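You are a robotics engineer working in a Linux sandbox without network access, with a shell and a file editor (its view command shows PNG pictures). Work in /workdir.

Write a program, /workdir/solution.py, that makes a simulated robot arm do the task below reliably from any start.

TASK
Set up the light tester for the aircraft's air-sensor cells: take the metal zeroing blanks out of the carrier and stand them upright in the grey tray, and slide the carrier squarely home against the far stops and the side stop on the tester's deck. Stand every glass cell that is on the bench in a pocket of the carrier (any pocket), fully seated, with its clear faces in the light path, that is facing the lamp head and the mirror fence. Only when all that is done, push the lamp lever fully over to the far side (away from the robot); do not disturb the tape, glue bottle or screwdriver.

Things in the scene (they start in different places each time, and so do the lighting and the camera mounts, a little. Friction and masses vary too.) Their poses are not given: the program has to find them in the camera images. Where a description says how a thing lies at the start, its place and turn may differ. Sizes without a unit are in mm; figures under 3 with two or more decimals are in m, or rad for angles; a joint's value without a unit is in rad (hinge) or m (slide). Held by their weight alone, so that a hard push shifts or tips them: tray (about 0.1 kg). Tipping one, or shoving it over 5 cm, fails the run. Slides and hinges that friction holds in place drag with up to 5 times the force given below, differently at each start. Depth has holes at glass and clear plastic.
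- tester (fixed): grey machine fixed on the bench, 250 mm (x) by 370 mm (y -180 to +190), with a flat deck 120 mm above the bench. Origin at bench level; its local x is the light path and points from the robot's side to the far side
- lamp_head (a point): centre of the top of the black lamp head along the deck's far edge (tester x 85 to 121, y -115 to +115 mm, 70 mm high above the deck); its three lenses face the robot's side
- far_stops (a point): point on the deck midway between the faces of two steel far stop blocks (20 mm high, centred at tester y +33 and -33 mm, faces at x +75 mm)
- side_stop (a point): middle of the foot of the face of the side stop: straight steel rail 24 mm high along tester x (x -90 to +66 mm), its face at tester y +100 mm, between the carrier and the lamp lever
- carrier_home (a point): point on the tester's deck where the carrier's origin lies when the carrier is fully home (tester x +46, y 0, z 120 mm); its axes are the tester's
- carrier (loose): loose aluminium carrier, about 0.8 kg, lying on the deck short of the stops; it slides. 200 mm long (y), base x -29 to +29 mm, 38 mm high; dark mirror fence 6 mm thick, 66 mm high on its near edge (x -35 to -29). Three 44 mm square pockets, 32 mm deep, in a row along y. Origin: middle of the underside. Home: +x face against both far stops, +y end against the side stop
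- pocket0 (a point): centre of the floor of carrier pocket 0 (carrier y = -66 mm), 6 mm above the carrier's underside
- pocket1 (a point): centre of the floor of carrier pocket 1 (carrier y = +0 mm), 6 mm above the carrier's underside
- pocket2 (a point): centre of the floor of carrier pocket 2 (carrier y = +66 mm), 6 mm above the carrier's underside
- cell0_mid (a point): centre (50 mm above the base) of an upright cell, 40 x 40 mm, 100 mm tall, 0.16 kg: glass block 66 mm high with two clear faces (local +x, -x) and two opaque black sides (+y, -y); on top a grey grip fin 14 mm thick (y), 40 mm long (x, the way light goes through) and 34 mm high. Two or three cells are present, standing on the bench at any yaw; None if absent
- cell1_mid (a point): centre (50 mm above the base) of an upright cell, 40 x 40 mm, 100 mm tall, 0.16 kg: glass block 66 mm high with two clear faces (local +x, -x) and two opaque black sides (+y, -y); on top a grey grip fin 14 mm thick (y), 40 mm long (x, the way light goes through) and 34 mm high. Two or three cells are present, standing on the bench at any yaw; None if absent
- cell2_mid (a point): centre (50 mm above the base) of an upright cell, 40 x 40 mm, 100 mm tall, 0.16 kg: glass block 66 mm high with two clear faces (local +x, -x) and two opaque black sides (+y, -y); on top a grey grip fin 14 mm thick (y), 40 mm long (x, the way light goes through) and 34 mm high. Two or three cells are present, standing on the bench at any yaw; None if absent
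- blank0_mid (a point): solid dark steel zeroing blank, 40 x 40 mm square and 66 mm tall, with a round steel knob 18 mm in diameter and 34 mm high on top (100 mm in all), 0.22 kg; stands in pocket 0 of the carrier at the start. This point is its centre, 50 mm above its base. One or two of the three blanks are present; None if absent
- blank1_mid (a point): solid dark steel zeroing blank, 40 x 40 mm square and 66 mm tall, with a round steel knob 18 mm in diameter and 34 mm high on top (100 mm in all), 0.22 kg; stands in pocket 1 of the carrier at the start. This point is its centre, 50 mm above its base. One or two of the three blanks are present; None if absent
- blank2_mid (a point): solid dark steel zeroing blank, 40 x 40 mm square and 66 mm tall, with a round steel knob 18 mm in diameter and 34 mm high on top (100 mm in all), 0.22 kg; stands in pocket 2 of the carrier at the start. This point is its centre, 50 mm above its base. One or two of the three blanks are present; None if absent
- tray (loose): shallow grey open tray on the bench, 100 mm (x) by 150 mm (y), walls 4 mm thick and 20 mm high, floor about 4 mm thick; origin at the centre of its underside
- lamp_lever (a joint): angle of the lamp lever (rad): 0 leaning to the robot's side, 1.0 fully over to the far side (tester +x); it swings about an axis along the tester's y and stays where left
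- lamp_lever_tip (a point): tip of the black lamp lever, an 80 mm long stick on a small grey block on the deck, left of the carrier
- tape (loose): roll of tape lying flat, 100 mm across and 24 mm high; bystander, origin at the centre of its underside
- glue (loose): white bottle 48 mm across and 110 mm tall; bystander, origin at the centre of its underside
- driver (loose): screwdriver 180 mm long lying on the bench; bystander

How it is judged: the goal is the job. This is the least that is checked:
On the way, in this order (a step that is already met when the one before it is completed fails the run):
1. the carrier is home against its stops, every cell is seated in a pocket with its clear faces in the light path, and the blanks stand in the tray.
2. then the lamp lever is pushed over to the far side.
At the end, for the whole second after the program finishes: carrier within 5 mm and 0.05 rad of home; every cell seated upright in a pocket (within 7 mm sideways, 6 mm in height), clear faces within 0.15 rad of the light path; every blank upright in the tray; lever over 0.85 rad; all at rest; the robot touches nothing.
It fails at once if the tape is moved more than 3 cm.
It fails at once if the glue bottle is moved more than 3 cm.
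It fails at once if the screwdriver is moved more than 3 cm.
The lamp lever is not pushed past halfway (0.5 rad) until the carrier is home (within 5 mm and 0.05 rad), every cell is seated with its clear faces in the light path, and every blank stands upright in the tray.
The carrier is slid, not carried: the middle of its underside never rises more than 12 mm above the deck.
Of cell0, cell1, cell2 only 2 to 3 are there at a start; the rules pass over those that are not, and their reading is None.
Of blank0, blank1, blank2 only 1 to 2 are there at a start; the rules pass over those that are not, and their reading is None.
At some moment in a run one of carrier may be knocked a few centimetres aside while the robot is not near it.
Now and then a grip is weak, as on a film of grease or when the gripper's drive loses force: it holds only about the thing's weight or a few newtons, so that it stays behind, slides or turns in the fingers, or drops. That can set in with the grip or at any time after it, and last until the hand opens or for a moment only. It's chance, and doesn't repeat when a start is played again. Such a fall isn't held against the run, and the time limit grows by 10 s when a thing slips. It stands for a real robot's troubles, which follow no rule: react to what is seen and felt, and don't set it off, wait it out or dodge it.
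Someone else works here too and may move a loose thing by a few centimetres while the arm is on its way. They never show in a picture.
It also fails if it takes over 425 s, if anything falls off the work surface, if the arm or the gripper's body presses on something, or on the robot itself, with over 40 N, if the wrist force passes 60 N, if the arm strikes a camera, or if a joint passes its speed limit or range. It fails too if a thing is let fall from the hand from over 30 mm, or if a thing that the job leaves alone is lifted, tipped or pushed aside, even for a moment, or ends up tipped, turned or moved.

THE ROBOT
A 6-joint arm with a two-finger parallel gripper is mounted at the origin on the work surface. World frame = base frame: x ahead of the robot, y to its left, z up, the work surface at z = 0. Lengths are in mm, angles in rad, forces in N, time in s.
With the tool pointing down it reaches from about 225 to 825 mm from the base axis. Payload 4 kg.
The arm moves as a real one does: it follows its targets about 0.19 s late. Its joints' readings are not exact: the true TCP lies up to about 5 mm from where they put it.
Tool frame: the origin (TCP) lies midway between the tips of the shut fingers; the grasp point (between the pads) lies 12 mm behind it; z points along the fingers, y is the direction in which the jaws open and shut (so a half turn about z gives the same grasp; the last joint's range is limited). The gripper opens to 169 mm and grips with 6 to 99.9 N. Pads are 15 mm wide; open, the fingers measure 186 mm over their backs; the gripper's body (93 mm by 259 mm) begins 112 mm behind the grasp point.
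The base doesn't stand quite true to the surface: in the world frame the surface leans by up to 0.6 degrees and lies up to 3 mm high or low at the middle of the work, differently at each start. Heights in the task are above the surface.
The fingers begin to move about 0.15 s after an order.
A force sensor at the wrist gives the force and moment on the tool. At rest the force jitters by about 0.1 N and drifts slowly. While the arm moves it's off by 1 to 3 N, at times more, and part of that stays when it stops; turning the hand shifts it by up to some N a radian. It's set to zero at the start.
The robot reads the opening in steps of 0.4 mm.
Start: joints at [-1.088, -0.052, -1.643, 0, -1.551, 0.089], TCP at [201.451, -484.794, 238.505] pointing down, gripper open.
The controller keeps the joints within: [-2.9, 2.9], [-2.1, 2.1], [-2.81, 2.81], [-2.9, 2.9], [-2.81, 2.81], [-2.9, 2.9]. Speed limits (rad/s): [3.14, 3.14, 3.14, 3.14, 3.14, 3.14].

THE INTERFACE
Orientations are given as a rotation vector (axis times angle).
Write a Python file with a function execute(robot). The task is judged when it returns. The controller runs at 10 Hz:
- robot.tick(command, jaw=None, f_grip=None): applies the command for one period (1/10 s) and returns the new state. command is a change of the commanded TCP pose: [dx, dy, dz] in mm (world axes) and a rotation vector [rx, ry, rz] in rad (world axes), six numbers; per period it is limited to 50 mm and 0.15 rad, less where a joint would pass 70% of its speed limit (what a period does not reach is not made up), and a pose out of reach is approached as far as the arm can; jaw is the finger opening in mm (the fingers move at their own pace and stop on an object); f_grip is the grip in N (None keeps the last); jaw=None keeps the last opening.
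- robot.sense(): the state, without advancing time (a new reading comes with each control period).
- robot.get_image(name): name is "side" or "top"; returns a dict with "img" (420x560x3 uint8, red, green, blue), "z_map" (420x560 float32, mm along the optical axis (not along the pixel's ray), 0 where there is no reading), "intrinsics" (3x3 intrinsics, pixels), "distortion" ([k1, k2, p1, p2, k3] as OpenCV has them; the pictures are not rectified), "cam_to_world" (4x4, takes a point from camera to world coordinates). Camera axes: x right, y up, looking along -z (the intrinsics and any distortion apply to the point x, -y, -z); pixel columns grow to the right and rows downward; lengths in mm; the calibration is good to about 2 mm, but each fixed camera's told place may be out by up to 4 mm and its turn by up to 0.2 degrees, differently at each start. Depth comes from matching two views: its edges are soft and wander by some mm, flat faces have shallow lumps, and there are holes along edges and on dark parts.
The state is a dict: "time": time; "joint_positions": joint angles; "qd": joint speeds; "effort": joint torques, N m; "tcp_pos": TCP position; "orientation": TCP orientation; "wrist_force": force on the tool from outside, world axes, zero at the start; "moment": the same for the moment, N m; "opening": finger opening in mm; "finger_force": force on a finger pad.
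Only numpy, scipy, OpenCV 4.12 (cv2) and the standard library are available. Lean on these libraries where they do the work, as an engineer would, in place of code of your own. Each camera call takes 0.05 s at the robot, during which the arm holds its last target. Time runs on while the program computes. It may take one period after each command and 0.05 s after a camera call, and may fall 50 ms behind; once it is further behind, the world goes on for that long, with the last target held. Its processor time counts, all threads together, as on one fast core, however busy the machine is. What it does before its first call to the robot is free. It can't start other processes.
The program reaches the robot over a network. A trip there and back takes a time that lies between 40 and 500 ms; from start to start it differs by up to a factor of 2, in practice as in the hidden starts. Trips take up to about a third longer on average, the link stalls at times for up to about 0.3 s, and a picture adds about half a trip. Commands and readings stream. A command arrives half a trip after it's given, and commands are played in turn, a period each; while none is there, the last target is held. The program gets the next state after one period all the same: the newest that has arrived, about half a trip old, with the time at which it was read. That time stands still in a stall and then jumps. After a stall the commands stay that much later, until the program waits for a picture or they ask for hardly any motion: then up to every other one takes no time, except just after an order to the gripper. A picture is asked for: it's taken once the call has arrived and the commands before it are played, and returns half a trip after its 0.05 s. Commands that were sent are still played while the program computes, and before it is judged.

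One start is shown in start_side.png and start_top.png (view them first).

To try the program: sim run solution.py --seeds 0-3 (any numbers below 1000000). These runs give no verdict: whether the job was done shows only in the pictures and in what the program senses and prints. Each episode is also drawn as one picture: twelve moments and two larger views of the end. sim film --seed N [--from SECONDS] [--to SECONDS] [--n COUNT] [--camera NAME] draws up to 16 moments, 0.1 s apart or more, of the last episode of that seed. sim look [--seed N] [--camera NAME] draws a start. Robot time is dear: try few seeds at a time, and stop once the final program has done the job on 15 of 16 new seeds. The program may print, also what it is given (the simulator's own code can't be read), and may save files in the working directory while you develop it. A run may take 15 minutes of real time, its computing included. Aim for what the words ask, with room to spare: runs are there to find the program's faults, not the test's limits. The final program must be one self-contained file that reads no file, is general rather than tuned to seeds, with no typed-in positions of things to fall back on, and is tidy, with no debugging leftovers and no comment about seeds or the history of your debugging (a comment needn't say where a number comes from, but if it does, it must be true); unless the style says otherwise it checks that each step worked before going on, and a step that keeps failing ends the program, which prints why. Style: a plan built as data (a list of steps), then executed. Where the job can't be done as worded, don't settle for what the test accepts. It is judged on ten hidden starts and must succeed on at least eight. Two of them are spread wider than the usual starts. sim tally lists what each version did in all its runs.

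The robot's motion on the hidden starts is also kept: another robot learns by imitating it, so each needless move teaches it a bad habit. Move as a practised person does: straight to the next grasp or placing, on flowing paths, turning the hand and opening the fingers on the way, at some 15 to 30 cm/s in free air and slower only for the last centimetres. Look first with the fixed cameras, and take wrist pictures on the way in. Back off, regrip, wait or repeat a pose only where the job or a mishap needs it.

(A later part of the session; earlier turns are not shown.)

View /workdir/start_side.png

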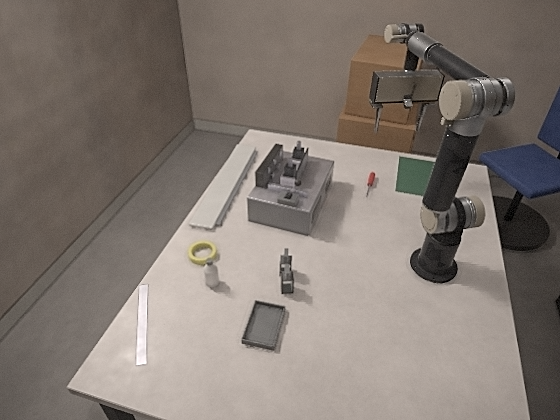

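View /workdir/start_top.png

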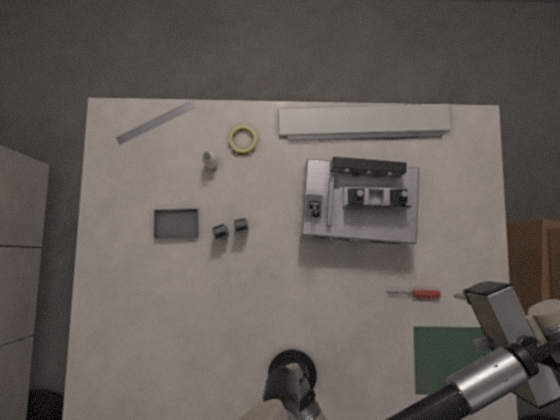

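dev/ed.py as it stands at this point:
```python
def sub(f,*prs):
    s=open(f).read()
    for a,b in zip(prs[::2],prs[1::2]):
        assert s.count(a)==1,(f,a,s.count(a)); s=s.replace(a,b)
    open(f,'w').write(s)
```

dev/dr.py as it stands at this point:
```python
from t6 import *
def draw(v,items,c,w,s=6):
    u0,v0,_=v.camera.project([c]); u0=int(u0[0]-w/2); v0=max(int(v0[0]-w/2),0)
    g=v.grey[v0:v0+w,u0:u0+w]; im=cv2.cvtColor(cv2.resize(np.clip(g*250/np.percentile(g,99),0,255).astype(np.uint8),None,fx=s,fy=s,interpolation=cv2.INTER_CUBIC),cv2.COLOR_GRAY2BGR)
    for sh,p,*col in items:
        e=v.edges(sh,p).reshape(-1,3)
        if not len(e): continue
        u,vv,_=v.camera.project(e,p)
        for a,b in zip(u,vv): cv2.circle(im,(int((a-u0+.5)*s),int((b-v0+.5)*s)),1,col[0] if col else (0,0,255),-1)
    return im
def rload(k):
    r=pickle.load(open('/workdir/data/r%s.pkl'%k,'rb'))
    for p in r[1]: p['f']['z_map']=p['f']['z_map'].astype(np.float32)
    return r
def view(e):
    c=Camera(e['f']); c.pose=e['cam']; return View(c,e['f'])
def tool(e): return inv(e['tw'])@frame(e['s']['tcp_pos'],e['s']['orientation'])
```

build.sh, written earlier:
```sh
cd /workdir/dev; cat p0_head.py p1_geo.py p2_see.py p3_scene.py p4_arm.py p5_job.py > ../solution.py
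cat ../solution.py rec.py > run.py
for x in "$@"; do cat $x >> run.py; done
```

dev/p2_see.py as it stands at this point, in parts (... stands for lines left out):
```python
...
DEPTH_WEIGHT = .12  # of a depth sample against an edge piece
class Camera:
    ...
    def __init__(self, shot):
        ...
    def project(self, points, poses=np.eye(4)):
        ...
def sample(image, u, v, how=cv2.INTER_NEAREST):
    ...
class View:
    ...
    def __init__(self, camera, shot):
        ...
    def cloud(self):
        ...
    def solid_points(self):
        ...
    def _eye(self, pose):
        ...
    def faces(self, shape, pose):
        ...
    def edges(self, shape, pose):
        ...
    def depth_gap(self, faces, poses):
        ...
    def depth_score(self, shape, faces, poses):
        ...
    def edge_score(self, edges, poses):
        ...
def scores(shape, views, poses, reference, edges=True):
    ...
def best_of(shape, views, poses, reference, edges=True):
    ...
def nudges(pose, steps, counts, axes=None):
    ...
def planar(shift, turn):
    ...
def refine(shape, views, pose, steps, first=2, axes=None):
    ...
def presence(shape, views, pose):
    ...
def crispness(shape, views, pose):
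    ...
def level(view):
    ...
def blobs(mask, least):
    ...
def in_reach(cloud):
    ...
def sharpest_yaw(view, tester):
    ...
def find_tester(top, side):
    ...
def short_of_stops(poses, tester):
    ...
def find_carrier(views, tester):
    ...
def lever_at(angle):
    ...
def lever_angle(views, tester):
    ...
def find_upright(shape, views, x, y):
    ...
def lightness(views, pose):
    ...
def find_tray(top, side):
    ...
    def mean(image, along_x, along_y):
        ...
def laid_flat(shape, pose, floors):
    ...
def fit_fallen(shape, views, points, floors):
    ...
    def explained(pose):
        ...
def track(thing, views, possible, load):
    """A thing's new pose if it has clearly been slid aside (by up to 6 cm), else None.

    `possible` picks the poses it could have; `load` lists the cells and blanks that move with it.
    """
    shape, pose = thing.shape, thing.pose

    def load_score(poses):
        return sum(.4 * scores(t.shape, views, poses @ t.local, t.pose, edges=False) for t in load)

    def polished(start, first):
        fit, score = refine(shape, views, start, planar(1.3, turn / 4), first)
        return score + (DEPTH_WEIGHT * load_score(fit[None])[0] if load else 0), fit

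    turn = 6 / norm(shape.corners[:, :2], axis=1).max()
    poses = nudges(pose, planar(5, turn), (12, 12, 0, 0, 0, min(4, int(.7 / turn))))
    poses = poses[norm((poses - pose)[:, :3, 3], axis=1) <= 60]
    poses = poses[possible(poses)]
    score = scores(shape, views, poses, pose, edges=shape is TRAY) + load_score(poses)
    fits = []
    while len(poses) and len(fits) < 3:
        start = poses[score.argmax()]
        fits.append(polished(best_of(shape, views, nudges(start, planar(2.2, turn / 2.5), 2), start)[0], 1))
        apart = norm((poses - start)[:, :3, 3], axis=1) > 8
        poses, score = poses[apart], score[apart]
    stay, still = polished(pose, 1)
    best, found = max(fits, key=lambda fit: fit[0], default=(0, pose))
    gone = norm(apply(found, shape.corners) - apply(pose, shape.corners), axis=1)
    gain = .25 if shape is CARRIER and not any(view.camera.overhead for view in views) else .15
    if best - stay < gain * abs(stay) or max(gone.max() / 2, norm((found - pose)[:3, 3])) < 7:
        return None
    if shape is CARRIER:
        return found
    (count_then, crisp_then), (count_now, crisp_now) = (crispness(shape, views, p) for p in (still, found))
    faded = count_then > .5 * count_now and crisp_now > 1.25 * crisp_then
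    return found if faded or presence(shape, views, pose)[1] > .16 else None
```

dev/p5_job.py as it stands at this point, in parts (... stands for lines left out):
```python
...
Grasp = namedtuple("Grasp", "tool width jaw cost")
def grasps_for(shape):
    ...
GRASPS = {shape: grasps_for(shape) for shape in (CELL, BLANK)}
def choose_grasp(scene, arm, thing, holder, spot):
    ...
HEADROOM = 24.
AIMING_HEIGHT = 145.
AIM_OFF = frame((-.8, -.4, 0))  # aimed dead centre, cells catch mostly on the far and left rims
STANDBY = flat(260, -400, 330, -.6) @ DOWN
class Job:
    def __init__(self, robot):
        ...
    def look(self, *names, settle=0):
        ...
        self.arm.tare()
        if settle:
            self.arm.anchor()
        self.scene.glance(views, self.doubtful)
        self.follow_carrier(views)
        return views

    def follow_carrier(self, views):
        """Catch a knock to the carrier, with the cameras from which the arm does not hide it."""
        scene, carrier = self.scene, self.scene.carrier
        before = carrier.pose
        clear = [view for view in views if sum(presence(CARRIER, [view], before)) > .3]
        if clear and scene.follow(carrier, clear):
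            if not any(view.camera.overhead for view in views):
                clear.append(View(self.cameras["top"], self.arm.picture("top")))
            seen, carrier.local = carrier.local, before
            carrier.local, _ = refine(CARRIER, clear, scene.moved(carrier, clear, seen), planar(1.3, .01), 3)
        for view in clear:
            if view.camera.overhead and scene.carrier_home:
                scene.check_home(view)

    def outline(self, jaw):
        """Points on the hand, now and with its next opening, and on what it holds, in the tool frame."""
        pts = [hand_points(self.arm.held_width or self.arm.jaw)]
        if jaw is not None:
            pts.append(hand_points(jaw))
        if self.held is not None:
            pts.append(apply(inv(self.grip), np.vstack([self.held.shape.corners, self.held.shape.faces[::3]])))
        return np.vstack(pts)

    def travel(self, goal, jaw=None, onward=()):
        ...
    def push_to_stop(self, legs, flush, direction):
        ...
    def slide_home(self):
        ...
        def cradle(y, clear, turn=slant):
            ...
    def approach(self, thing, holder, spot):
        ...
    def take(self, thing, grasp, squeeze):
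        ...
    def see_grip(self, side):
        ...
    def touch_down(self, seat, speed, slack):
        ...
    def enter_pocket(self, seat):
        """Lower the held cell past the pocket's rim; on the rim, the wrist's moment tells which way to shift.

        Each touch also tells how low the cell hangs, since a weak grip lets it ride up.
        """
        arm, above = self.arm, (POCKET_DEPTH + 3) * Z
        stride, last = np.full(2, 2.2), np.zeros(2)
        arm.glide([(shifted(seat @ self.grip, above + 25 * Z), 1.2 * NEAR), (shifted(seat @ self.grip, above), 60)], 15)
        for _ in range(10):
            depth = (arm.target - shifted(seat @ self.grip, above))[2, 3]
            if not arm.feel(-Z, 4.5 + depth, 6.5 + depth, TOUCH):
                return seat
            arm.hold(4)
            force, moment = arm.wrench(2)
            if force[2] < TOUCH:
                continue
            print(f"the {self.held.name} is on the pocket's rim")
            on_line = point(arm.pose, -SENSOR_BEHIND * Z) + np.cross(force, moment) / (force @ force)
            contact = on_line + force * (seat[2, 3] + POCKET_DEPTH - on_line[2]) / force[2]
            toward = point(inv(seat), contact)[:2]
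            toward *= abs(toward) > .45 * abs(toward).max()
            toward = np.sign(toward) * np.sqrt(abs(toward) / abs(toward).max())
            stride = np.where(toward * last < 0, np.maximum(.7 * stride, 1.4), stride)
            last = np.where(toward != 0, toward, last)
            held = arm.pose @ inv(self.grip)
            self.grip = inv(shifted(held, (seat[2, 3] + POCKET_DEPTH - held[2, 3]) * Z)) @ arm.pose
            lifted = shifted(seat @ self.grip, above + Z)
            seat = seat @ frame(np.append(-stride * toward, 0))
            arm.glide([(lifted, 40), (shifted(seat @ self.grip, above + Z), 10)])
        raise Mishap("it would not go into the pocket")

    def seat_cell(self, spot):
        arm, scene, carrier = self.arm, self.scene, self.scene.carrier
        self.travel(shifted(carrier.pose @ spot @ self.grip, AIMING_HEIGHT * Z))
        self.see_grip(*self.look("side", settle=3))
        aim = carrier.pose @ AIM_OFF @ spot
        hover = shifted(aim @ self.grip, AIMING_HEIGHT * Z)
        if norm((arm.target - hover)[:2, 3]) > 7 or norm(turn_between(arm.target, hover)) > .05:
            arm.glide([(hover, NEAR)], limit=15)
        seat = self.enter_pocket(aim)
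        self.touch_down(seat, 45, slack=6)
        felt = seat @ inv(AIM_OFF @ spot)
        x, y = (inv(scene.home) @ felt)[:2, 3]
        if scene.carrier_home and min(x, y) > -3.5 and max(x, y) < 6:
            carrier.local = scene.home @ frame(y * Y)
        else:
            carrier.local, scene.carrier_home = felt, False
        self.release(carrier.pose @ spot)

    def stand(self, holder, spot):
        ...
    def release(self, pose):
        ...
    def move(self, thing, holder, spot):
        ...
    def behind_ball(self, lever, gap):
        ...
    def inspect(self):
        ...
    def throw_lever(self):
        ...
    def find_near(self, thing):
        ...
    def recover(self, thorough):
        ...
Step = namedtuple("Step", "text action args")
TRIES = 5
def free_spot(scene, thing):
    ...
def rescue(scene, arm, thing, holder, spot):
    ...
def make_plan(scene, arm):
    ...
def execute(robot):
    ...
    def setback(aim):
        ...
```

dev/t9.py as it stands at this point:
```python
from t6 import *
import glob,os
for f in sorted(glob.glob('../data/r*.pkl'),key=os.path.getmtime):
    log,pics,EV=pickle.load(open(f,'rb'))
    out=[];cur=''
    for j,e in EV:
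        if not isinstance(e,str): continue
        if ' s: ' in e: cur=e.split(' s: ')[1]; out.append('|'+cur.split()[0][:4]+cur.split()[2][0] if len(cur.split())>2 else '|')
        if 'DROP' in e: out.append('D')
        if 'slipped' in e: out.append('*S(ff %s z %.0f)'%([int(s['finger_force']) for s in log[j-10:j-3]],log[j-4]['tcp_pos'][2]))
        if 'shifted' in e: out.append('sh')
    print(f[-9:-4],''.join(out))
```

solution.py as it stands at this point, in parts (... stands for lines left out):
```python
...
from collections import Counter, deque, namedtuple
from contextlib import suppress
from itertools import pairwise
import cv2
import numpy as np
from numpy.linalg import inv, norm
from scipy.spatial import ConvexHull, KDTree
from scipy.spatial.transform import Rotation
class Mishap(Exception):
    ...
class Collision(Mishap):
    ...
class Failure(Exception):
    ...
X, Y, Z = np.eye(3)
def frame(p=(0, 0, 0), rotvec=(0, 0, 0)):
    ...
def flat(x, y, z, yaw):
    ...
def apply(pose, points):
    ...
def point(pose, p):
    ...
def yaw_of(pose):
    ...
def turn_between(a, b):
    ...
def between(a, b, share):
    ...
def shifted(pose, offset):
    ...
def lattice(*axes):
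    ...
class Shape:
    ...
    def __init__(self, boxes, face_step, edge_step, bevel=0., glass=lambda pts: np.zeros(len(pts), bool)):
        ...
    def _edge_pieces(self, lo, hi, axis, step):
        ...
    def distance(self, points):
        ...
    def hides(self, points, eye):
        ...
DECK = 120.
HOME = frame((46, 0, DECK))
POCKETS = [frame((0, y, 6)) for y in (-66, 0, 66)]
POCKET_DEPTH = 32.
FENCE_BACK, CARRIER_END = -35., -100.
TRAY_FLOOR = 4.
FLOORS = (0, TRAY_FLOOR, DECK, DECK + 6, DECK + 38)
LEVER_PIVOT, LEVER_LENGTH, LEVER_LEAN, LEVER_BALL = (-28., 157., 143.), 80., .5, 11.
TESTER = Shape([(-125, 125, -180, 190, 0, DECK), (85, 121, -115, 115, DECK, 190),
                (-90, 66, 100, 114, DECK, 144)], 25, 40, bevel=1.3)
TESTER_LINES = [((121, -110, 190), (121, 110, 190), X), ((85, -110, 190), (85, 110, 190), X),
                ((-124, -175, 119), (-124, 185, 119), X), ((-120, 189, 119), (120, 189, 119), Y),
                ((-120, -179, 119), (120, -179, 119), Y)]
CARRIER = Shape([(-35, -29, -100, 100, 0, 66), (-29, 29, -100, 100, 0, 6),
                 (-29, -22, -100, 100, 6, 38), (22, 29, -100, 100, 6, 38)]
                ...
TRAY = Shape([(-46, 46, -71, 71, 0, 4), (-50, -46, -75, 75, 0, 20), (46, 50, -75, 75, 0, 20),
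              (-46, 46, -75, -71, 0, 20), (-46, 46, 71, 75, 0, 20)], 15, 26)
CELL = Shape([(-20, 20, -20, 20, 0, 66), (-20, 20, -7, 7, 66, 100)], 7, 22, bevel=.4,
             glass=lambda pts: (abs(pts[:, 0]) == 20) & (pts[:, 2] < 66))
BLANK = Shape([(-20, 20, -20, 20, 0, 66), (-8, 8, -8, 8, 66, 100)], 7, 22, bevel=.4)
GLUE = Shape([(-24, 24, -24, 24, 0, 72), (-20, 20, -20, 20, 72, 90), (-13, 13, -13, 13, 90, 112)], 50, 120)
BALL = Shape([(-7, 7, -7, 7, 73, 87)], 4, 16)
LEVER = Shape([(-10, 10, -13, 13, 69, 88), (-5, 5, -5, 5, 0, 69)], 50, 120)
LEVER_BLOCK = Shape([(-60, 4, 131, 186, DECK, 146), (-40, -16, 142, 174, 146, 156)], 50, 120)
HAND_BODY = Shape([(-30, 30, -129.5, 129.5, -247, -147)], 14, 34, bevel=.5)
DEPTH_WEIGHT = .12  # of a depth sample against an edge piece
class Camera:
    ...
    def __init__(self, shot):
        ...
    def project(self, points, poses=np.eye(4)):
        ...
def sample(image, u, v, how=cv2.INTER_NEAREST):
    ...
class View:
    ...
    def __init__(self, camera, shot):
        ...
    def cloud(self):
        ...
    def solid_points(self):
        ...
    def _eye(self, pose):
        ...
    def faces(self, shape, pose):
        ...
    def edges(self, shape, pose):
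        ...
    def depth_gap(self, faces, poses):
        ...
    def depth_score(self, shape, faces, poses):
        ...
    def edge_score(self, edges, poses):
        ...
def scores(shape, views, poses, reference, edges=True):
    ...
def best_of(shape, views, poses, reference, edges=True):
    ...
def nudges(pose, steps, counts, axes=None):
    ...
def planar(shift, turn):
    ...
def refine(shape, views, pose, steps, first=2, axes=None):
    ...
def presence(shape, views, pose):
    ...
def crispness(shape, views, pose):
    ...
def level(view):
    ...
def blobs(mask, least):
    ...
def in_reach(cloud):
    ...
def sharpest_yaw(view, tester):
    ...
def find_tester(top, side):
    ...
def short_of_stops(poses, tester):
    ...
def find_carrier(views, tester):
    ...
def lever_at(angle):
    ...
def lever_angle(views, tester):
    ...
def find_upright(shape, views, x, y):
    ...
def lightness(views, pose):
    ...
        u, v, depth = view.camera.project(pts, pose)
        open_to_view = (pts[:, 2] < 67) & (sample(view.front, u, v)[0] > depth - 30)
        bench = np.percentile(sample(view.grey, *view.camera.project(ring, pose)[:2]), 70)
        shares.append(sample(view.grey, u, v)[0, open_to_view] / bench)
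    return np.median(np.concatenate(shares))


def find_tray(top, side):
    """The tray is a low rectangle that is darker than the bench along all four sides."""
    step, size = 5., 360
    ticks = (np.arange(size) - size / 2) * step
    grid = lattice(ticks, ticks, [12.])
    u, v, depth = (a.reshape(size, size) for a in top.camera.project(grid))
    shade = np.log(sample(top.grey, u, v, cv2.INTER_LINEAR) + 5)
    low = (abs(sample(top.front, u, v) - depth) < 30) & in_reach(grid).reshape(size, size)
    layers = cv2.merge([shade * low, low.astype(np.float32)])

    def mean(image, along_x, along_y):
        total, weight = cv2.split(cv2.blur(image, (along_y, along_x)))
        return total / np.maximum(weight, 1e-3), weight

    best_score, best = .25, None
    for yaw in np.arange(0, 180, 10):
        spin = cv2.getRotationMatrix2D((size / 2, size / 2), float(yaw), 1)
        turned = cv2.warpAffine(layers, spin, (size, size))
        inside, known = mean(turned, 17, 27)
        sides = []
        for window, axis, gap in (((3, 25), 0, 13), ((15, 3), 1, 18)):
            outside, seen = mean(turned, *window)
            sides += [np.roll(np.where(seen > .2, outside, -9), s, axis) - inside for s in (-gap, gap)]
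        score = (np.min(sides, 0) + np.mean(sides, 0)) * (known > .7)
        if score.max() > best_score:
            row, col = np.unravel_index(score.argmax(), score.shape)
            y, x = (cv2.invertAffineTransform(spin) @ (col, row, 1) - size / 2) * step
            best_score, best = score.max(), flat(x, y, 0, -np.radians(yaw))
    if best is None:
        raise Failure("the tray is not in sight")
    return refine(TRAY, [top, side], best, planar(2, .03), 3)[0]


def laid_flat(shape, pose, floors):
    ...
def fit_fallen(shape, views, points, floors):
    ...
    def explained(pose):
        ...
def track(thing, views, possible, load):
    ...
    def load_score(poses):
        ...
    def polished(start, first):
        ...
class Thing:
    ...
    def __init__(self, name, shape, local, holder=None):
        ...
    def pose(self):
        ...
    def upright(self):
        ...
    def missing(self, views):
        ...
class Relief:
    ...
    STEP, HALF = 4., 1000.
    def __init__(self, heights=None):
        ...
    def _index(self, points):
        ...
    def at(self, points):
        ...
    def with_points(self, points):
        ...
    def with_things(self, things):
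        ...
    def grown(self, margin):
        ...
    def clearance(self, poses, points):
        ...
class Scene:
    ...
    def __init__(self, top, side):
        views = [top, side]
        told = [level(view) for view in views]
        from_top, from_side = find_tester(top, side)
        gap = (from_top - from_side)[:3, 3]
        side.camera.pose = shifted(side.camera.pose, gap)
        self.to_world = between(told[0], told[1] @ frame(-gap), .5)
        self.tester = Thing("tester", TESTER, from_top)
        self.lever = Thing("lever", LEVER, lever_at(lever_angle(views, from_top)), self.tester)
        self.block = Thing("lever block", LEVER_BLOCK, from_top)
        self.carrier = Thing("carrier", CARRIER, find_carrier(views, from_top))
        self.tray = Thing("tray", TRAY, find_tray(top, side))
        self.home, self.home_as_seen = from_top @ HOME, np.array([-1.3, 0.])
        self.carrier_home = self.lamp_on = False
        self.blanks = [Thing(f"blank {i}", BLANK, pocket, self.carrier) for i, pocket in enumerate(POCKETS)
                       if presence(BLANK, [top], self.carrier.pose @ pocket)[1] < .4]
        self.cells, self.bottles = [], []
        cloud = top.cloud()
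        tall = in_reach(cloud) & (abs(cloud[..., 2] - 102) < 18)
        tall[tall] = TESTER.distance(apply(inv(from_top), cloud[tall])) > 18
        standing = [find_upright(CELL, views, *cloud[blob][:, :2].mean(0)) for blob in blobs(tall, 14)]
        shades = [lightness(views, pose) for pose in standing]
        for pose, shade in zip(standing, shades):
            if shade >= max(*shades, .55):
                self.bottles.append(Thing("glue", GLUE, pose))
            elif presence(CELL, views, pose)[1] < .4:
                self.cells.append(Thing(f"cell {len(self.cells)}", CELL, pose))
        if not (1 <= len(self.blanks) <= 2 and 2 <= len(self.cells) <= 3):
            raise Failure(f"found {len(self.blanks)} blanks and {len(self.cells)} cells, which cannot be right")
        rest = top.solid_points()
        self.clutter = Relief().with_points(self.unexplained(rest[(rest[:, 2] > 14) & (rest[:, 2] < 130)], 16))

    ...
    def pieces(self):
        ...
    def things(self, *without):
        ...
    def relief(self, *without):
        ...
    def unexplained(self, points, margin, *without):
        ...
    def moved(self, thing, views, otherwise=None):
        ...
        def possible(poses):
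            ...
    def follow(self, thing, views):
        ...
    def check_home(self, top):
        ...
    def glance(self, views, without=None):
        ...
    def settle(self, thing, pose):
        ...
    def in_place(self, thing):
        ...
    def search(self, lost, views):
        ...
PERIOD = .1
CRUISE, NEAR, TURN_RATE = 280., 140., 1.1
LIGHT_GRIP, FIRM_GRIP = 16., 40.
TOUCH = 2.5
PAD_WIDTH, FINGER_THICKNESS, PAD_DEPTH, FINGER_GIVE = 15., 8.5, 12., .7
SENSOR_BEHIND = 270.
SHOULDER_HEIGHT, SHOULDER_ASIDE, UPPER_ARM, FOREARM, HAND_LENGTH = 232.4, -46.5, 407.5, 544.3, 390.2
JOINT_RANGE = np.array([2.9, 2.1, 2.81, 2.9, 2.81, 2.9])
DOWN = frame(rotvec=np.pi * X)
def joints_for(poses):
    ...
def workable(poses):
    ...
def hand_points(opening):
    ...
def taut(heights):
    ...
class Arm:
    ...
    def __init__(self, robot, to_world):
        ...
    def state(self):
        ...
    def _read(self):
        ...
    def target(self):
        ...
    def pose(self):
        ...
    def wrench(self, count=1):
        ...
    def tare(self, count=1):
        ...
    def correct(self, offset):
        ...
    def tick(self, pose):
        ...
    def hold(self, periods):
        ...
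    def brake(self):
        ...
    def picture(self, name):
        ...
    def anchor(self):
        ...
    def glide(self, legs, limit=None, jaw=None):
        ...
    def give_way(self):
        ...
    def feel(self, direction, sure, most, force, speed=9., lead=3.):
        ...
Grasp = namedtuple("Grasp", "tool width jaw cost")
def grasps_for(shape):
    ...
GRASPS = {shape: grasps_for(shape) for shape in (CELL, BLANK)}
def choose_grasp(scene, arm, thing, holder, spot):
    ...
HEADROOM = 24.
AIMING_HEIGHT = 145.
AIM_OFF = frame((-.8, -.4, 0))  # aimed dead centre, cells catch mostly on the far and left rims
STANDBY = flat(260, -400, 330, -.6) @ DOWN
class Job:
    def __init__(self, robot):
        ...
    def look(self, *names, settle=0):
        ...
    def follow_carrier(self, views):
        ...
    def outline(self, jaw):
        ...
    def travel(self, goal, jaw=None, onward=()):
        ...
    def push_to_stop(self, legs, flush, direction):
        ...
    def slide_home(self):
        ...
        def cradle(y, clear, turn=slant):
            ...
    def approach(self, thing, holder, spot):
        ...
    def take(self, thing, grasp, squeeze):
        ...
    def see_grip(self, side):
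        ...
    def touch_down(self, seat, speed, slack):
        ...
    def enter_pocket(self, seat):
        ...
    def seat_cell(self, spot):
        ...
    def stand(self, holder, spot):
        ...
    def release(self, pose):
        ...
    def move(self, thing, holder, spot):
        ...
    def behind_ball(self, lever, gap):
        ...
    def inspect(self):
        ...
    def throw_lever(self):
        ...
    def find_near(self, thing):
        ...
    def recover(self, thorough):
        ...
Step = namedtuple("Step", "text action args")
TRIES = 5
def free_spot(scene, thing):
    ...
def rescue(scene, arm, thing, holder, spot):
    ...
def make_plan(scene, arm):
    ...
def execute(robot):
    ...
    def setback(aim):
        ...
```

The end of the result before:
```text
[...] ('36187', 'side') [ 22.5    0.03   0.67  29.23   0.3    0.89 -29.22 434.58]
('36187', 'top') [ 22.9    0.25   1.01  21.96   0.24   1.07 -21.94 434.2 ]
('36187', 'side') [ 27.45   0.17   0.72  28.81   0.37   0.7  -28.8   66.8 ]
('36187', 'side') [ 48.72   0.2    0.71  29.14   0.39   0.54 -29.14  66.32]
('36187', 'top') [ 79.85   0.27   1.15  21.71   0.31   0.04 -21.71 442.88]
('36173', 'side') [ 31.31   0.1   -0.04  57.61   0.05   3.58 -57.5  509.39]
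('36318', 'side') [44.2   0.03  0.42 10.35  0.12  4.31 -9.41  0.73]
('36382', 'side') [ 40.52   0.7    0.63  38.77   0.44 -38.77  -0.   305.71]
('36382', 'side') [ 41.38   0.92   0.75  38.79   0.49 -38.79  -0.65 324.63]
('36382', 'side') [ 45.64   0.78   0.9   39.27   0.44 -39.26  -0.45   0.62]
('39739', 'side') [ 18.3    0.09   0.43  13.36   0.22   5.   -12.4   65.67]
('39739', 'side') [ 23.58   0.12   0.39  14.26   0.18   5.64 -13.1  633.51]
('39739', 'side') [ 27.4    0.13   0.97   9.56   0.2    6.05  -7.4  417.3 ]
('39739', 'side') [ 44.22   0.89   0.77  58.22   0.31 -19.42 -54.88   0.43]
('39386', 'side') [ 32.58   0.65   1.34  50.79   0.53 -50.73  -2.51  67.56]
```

```bash
cd /workdir/dev; python3 - <<'E'
from ed import sub
s=open('p2_see.py').read(); a=s.index("    gain = .25 if"); print(s[a-700:])
s=s[:a]+'''    gain, shift = (best - stay) / max(abs(stay), 1), norm((found - pose)[:3, 3])
    if max(gone.max() / 2, shift) < 7:
        return None
    seen, through = presence(shape, views, pose)
    if shape is CARRIER:
        # Slid lengthwise, its long edges fit as before and only the depth tells.
        better = np.subtract(*presence(shape, views, found)) - (seen - through)
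        sure = gain > (.1 if views[0].camera.overhead else .25) or (shift > 16 and better > .6 * (seen + through))
    else:
        (count_then, crisp_then), (count_now, crisp_now) = (crispness(shape, views, p) for p in (still, found))
        faded = count_then > .5 * count_now and crisp_now > 1.25 * crisp_then
        sure = gain > .15 and (faded or through > .16)
    return found if sure else None


'''
open('p2_see.py','w').write(s)
s=open('p5_job.py').read()
a=s.index('    def follow_carrier('); b=s.index('    def outline(')
s=s[:a]+'''    def follow_carrier(self, views):
        """Catch a knock to the carrier: from above, or from the side where the arm hides it from above."""
        scene, carrier = self.scene, self.scene.carrier
        clear = [view for view in views if sum(presence(CARRIER, [view], carrier.pose)) > .3]
        if not clear:
            return
        best = max(clear, key=lambda view: view.camera.overhead)
        if scene.follow(carrier, [best]):
            if not any(view.camera.overhead for view in views):
                clear.append(View(self.cameras["top"], self.arm.picture("top")))
            carrier.local, _ = refine(CARRIER, clear, carrier.pose, planar(1.8, .01), 4)
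        elif best.camera.overhead and scene.carrier_home:
            scene.check_home(best)

'''+s[b:]
open('p5_job.py','w').write(s)
sub('p5_job.py','''        for _ in range(10):
            depth''','''        for _ in range(8):
            depth''')
E
sh build.sh; cat > t18.py <<'E'
from dr import *
import solution as SO, glob, io, contextlib
from multiprocessing import Pool
class J: follow_carrier=Job.follow_carrier
def one(f):
    k=f[-9:-4]; log,pics,EV=rload(k); S=Scene(*[View(Camera(p['f']),p['f']) for p in pics[:2]]); home=S.home; out=[]; rng=np.random.default_rng(0)
    groups={}
    for e in pics[3:]: groups.setdefault(e['i'],[]).append(e)
    for g in groups.values():
        e=g[0]; th=e['things']
        if not np.allclose(th['carrier'],home,atol=3): continue
        V=[view(x) for x in g]; j=J(); j.scene=S; j.cameras={'top':V[0].camera}
        class A: picture=lambda s,n: dict(g[0]['f'],z_map=g[0]['f']['z_map']*0,img=g[0]['f']['img']*0)
        j.arm=A(); r=norm((tool(e)-home)[:2,3]); kind=('over' if r<130 else 'lever' if r<240 else 'away')+str(len(g))
        for d,a in ((0,0),(12,-1.57),(22,-1.57),(35,-1.57),(12,3.14),(25,3.9)):
            S.carrier.local=home; S.carrier_home=True; S.home_as_seen=np.array([-1.3,0])
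            for p in S.pieces: S.settle(p,th[p.name] if p.name!=e['held'] and p.name in th else frame((0,900,0)))
            S.carrier.local=home@flat(d*np.cos(a),d*np.sin(a),0,0)
            with contextlib.redirect_stdout(io.StringIO()): j.follow_carrier(V)
            out.append((k,kind,d,a,e['s']['time'],not S.carrier_home,*(inv(home)@S.carrier.pose)[:2,3]))
    return out
if __name__=='__main__':
    with Pool(4) as P: R=[r for o in P.map(one,glob.glob('../data/r*.pkl')) for r in o]
    for kind in sorted({r[1] for r in R}):
        print(kind,[(d,a,'%d/%d'%(sum(x),len(x))) for d,a in sorted({r[2:4] for r in R}) if (x:=[r[5] for r in R if r[1:4]==(kind,d,a)])])
    for r in R:
        if r[2]==0 and r[5]: print(r[0],r[1],np.round(r[4:],1))
E
OMP_NUM_THREADS=1 python3 t18.py
```

```text
.7 / turn))))
    poses = poses[norm((poses - pose)[:, :3, 3], axis=1) <= 60]
    poses = poses[possible(poses)]
    score = scores(shape, views, poses, pose, edges=shape is TRAY) + load_score(poses)
    fits = []
    while len(poses) and len(fits) < 3:
        start = poses[score.argmax()]
        fits.append(polished(best_of(shape, views, nudges(start, planar(2.2, turn / 2.5), 2), start)[0], 1))
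        apart = norm((poses - start)[:, :3, 3], axis=1) > 8
        poses, score = poses[apart], score[apart]
    stay, still = polished(pose, 1)
    best, found = max(fits, key=lambda fit: fit[0], default=(0, pose))
    gone = norm(apply(found, shape.corners) - apply(pose, shape.corners), axis=1)
    gain = .25 if shape is CARRIER and not any(view.camera.overhead for view in views) else .15
    if best - stay < gain * abs(stay) or max(gone.max() / 2, norm((found - pose)[:3, 3])) < 7:
        return None
    if shape is CARRIER:
        return found
    (count_then, crisp_then), (count_now, crisp_now) = (crispness(shape, views, p) for p in (still, found))
    faded = count_then > .5 * count_now and crisp_now > 1.25 * crisp_then
    return found if faded or presence(shape, views, pose)[1] > .16 else None



away1 [(0, 0, '4/94'), (12, -1.57, '8/94'), (12, 3.14, '43/94'), (22, -1.57, '39/94'), (25, 3.9, '50/94'), (35, -1.57, '37/94')]
away2 [(0, 0, '7/37'), (12, -1.57, '35/37'), (12, 3.14, '37/37'), (22, -1.57, '33/37'), (25, 3.9, '37/37'), (35, -1.57, '37/37')]
lever1 [(0, 0, '1/21'), (12, -1.57, '1/21'), (12, 3.14, '12/21'), (22, -1.57, '8/21'), (25, 3.9, '12/21'), (35, -1.57, '8/21')]
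lever2 [(0, 0, '0/12'), (12, -1.57, '9/12'), (12, 3.14, '11/12'), (22, -1.57, '12/12'), (25, 3.9, '12/12'), (35, -1.57, '12/12')]
over1 [(0, 0, '3/99'), (12, -1.57, '4/99'), (12, 3.14, '95/99'), (22, -1.57, '63/99'), (25, 3.9, '97/99'), (35, -1.57, '67/99')]
over2 [(0, 0, '5/15'), (12, -1.57, '5/15'), (12, 3.14, '15/15'), (22, -1.57, '10/15'), (25, 3.9, '15/15'), (35, -1.57, '11/15')]
37859 away2 [ 34.9   1.   -1.  -22.2]
36789 away2 [ 45.2   1.  -39.9  -0.8]
36973 lever1 [ 51.4   1.    4.1 -21.6]
36973 over1 [ 56.7   1.    3.2 -27. ]
37867 away2 [ 48.6   1.  -46.8   0.6]
34544 away1 [ 17.4   1.  -28.2  -7.6]
34544 over2 [ 26.6   1.  -24.6  -2.4]
39405 away2 [21.   1.  -1.  -5.8]
39572 away2 [ 57.8   1.    1.  -26.1]
36579 away1 [ 48.    1.  -31.6 -32.9]
36579 over2 [ 52.9   1.  -31.5 -25.6]
36187 away2 [ 22.5   1.    1.  -24.2]
36187 over1 [ 27.4   1.    0.7 -28.8]
36187 over1 [ 48.7   1.    0.5 -29.1]
36187 away2 [ 79.4   1.    0.  -21.7]
36382 away1 [ 40.5   1.  -38.8  -0. ]
36382 away1 [ 41.4   1.  -38.8  -0.5]
36382 over2 [ 45.6   1.  -39.3  -0.6]
39739 over2 [ 44.2   1.  -19.7 -45.2]
39386 over2 [ 32.6   1.  -50.9  -2.4]
```

```bash
cd /workdir/dev; python3 - <<'E'
from ed import sub
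sub('p5_job.py','if scene.carrier_home and min(x, y) > -3.5 and max(x, y) < 6:','if scene.carrier_home and abs(x) < 5.5 and -3.5 < y < 6:')
E
sh build.sh; cat > t19.py <<'E'
from dr import *
import solution as SO, glob
from multiprocessing import Pool
def one(f):
    log,pics,EV=rload(f[-9:-4]); top,side=[View(Camera(p['f']),p['f']) for p in pics[:2]]; S=Scene(top,side); V=[top,side]
    cloud=top.cloud(); tall=in_reach(cloud)&(abs(cloud[...,2]-102)<18); tall[tall]=TESTER.distance(apply(inv(S.tester.pose),cloud[tall]))>18
    T=S.tester.pose; rel=lambda p:(inv(T)@p)[:2,3].round().astype(int).tolist()
    return '%s mean%3.0f T%s %.2f car%s %.2f tray%s blobs%s cells%s glue%s thr%s blank%s'%(f[-9:-4],top.grey.mean(),T[:2,3].round().tolist(),yaw_of(T),rel(S.carrier.pose),yaw_of(inv(T)@S.carrier.pose),S.tray.pose[:2,3].round().tolist(),[int(b.sum()) for b in blobs(tall,4)],[round(float(lightness(V,c.pose)),2) for c in S.cells],[round(float(lightness(V,c.pose)),2) for c in S.bottles],round(max(presence(CELL,V,c.pose)[1] for c in S.cells),2),[round(float(presence(BLANK,[top],S.carrier.pose@p)[1]),2) for p in POCKETS])
if __name__=='__main__':
    with Pool(4) as P: print('\n'.join(P.map(one,glob.glob('../data/r*.pkl'))))
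E
OMP_NUM_THREADS=1 python3 t19.py
```

```text
37859 mean 91 T[574.0, -146.0] 0.15 car[5, -38] 0.05 tray[553.0, 452.0] blobs[62, 47, 44] cells[0.33, 0.43] glue[0.64] thr0.1 blank[0.0, 1.0, 0.06]
36789 mean 95 T[556.0, -47.0] 0.00 car[3, -39] -0.12 tray[368.0, 388.0] blobs[62, 50, 48] cells[0.38, 0.43] glue[0.79] thr0.04 blank[0.97, 0.03, 0.11]
36973 mean109 T[500.0, -89.0] -0.20 car[13, -29] 0.08 tray[324.0, 397.0] blobs[54, 49, 48, 46] cells[0.44, 0.46, 0.43] glue[0.95] thr0.07 blank[1.0, 0.03, 0.06]
35856 mean101 T[584.0, -145.0] 0.04 car[10, -28] -0.10 tray[436.0, 301.0] blobs[52, 50, 50] cells[0.53, 0.42] glue[0.8] thr0.09 blank[0.03, 1.0, 1.0]
37867 mean101 T[538.0, -197.0] -0.18 car[-12, -42] 0.11 tray[420.0, 296.0] blobs[61, 49, 39] cells[0.38, 0.28] glue[0.64] thr0.08 blank[0.04, 1.0, 0.0]
34544 mean107 T[524.0, -113.0] -0.10 car[-1, -29] 0.09 tray[409.0, 232.0] blobs[64, 53, 48, 39] cells[0.39, 0.44, 0.41] glue[0.67] thr0.07 blank[0.03, 1.0, 0.0]
36363 mean 92 T[539.0, -131.0] -0.09 car[-10, -44] -0.14 tray[499.0, 249.0] blobs[51, 44, 41] cells[0.46, 0.44] glue[0.9] thr0.07 blank[0.03, 0.0, 1.0]
35479 mean 93 T[605.0, -109.0] -0.07 car[17, -30] -0.10 tray[513.0, 233.0] blobs[51, 49, 47] cells[0.38, 0.4] glue[0.65] thr0.06 blank[0.06, 0.03, 1.0]
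39405 mean107 T[568.0, -93.0] 0.08 car[13, -39] -0.10 tray[356.0, 259.0] blobs[65, 49, 40, 39] cells[0.41, 0.44, 0.4] glue[0.93] thr0.07 blank[0.97, 0.03, 1.0]
39572 mean 94 T[498.0, -52.0] -0.10 car[-7, -28] -0.14 tray[417.0, 397.0] blobs[50, 48, 47] cells[0.43, 0.35] glue[0.84] thr0.06 blank[0.97, 0.08, 1.0]
36579 mean112 T[546.0, -203.0] 0.18 car[-4, -45] -0.02 tray[316.0, 395.0] blobs[57, 43, 37, 37] cells[0.36, 0.42, 0.4] glue[0.95] thr0.15 blank[0.0, 1.0, 1.0]
36187 mean103 T[588.0, -158.0] 0.09 car[4, -49] 0.15 tray[355.0, 385.0] blobs[42, 41, 39, 38] cells[0.43, 0.35, 0.41] glue[0.88] thr0.11 blank[0.04, 1.0, 1.0]
36173 mean 92 T[583.0, -219.0] -0.16 car[10, -36] -0.14 tray[368.0, 369.0] blobs[62, 56, 48] cells[0.46, 0.42] glue[0.81] thr0.06 blank[0.1, 0.82, 0.91]
38793 mean106 T[491.0, -171.0] -0.09 car[-9, -55] -0.04 tray[366.0, 406.0] blobs[64, 52, 37, 4] cells[0.54, 0.52] glue[0.71] thr0.09 blank[1.0, 0.03, 1.0]
36514 mean105 T[550.0, 7.0] -0.13 car[-2, -46] -0.11 tray[346.0, 439.0] blobs[57, 45, 39, 34] cells[0.47, 0.38, 0.68] glue[0.79] thr0.11 blank[0.0, 1.0, 1.0]
36318 mean107 T[597.0, -132.0] -0.17 car[9, -44] -0.09 tray[501.0, 238.0] blobs[62, 28, 26] cells[0.52, 0.43] glue[0.92] thr0.06 blank[1.0, 1.0, 0.09]
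36382 mean103 T[516.0, -40.0] 0.03 car[-8, -42] -0.10 tray[448.0, 457.0] blobs[56, 53, 52, 44] cells[0.39, 0.38, 0.4] glue[0.69] thr0.08 blank[0.06, 1.0, 0.95]
37209 mean102 T[515.0, -224.0] -0.05 car[-11, -48] 0.08 tray[370.0, 406.0] blobs[55, 36, 31] cells[0.49, 0.45] glue[0.69] thr0.08 blank[0.73, 0.07, 0.06]
39016 mean 89 T[498.0, -126.0] 0.11 car[13, -42] -0.03 tray[422.0, 224.0] blobs[57, 53, 44] cells[0.55, 0.46] glue[0.86] thr0.04 blank[1.0, 0.06, 0.11]
39739 mean 95 T[501.0, -213.0] -0.16 car[11, -26] -0.11 tray[464.0, 408.0] blobs[59, 44, 36] cells[0.33, 0.3] glue[0.64] thr0.1 blank[0.96, 1.0, 0.22]
39386 mean101 T[611.0, -114.0] -0.14 car[-1, -31] -0.03 tray[429.0, 343.0] blobs[52, 48, 38] cells[0.34, 0.39] glue[0.83] thr0.12 blank[0.03, 1.0, 1.0]
40113 mean 99 T[559.0, -239.0] -0.05 car[17, -33] -0.06 tray[377.0, 440.0] blobs[61, 50, 46, 46] cells[0.44, 0.37, 0.35] glue[0.92] thr0.1 blank[0.03, 0.0, 1.0]
```

```bash
cd /workdir/dev; sed -n 1,8p t6.py; cat > t20.py <<'E'
from dr import *
import solution as SO, glob
from multiprocessing import Pool
def feats(V,pose):
    top,side=V; c=top.cloud(); m=norm(c[...,:2]-pose[:2,3],axis=-1)<14; h=np.percentile(c[m][:,2],75)
    c2=side.cloud(); m=(norm(c2[...,:2]-pose[:2,3],axis=-1)<32)&(c2[...,2]>50); h2=np.percentile(c2[m][:,2],98) if m.sum() else 0
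    a=np.linspace(0,2*np.pi,24,endpoint=False); ring=70*np.column_stack([np.cos(a),np.sin(a),0*a])
    pts=side.faces(CELL,pose); u,v,d=side.camera.project(pts,pose); op=(sample(side.front,u,v)[0]>d-30)
    b=np.percentile(sample(side.grey,*side.camera.project(ring,pose)[:2]),70); g=sample(side.grey,u,v)[0]/b
    lo=g[op&(pts[:,2]<67)]; holes=(sample(side.depth,u,v)[0]==0)[pts[:,2]<67].mean()
    return [lightness(V,pose),h,h2,np.percentile(lo,25) if len(lo) else np.nan,np.median(lo) if len(lo) else np.nan,holes,crispness(CELL,V,pose)[1]]
def one(f):
    if '/r' in f: log,pics,EV=rload(f[-9:-4]); V=[View(Camera(p['f']),p['f']) for p in pics[:2]]
    else: d=pickle.load(open(f,'rb')); V=[View(Camera(d[n][0]),d[n][0]) for n in('top','side')]
    S=Scene(*V); return [feats(V,c.pose) for c in S.cells],[feats(V,c.pose) for c in S.bottles]
if __name__=='__main__':
    with Pool(4) as P: R=P.map(one,glob.glob('../data/r*.pkl')+glob.glob('../data/g*.pkl'))
    pickle.dump(R,open('/tmp/R.pkl','wb'))
    for i,n in enumerate(('cell','glue')):
        a=np.array([x for r in R for x in r[i]]); print(n,len(a)); print(np.nanpercentile(a,[0,5,50,95,100],axis=0).round(2))
    print('margin',np.array([np.array(r[1][0])-np.max(r[0],0) for r in R]).min(0).round(2))
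E
OMP_NUM_THREADS=1 python3 t20.py
```

```text
import sys,time; sys.path.insert(0,'/workdir')
from c import load,pickle
from solution import *
cv2.setNumThreads(1); np.set_printoptions(precision=2,suppress=True,linewidth=200)
def xyy(p): return '(%.0f %.0f %.2f)'%(p[0,3],p[1,3],yaw_of(p))
def scene(d,i=0):
    V=[View(Camera(d[n][i]),d[n][i]) for n in('top','side')]; return Scene(*V),V
if __name__=='__main__':
cell 82
[[  0.28  90.15  92.62   0.08   0.26   0.     3.31]
 [  0.34  90.96  95.82   0.25   0.32   0.01   3.9 ]
 [  0.43  94.92  99.54   0.35   0.41   0.3    4.54]
 [  0.55  98.16 101.28   0.49   0.56   0.55   5.18]
 [  0.68 100.36 102.     0.58   0.77   0.57   5.31]]
glue 34
[[  0.64 100.34 103.29   0.56   0.61   0.     2.33]
 [  0.64 100.71 105.07   0.58   0.63   0.     2.51]
 [  0.85 103.24 108.19   0.76   0.83   0.01   2.79]
 [  0.95 106.26 110.24   0.93   0.99   0.09   3.18]
 [  0.97 109.2  111.32   0.95   1.     0.1    3.38]]
margin [ 0.11  2.96  3.42  0.15 -0.09 -0.56 -2.68]
```

```bash
cd /workdir/dev; python3 - <<'E'
import pickle,numpy as np
R=pickle.load(open('/tmp/R.pkl','rb'))
f=lambda a:(np.array(a)[:,0]-.6)/.1+(3.6-np.array(a)[:,6])/.35
print(np.sort([f(r[0]).max() for r in R])[-5:].round(1),np.sort([f(r[1])[0] for r in R])[:5].round(1),np.sort([f(r[1])[0]-f(r[0]).max() for r in R])[:5].round(1))
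from ed import sub
sub('p2_see.py','''def find_tray(''','''def bottle_likeness(views, pose):
    """Above zero for the glue bottle, which is lighter than a cell and lacks its edges."""
    return (lightness(views, pose) - .6) / .1 - (crispness(CELL, views, pose)[1] - 3.6) / .35


def find_tray(''')
sub('p3_scene.py','''        shades = [lightness(views, pose) for pose in standing]
        for pose, shade in zip(standing, shades):
            if shade >= max(*shades, .55):
''','''        likenesses = [bottle_likeness(views, pose) for pose in standing]
        for pose, likeness in zip(standing, likenesses):
            if likeness >= max(*likenesses, -1):
''')
E
sh build.sh; OMP_NUM_THREADS=1 python3 t20.py | grep -e cell -e glue; cd ..; awk 'length>120' solution.py; sed -n '/^def track/,/^class Thing/p' solution.py
```

```text
[-2.  -1.7 -0.6 -0.6  1.1] [1.  1.7 1.9 2.  2. ] [5.5 5.5 5.6 5.6 5.7]
cell 82
glue 34
def track(thing, views, possible, load):
    """A thing's new pose if it has clearly been slid aside (by up to 6 cm), else None.

    `possible` picks the poses it could have; `load` lists the cells and blanks that move with it.
    """
    shape, pose = thing.shape, thing.pose

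    def load_score(poses):
        return sum(.4 * scores(t.shape, views, poses @ t.local, t.pose, edges=False) for t in load)

    def polished(start, first):
        fit, score = refine(shape, views, start, planar(1.3, turn / 4), first)
        return score + (DEPTH_WEIGHT * load_score(fit[None])[0] if load else 0), fit

    turn = 6 / norm(shape.corners[:, :2], axis=1).max()
    poses = nudges(pose, planar(5, turn), (12, 12, 0, 0, 0, min(4, int(.7 / turn))))
    poses = poses[norm((poses - pose)[:, :3, 3], axis=1) <= 60]
    poses = poses[possible(poses)]
    score = scores(shape, views, poses, pose, edges=shape is TRAY) + load_score(poses)
    fits = []
    while len(poses) and len(fits) < 3:
        start = poses[score.argmax()]
        fits.append(polished(best_of(shape, views, nudges(start, planar(2.2, turn / 2.5), 2), start)[0], 1))
        apart = norm((poses - start)[:, :3, 3], axis=1) > 8
        poses, score = poses[apart], score[apart]
    stay, still = polished(pose, 1)
    best, found = max(fits, key=lambda fit: fit[0], default=(0, pose))
    gone = norm(apply(found, shape.corners) - apply(pose, shape.corners), axis=1)
    gain, shift = (best - stay) / max(abs(stay), 1), norm((found - pose)[:3, 3])
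    if max(gone.max() / 2, shift) < 7:
        return None
    seen, through = presence(shape, views, pose)
    if shape is CARRIER:
        # Slid lengthwise, its long edges fit as before and only the depth tells.
        better = np.subtract(*presence(shape, views, found)) - (seen - through)
        sure = gain > (.1 if views[0].camera.overhead else .25) or (shift > 16 and better > .6 * (seen + through))
    else:
        (count_then, crisp_then), (count_now, crisp_now) = (crispness(shape, views, p) for p in (still, found))
        faded = count_then > .5 * count_now and crisp_now > 1.25 * crisp_then
        sure = gain > .15 and (faded or through > .16)
    return found if sure else None


# ---------------------------------------------------------------- the scene


class Thing:
```

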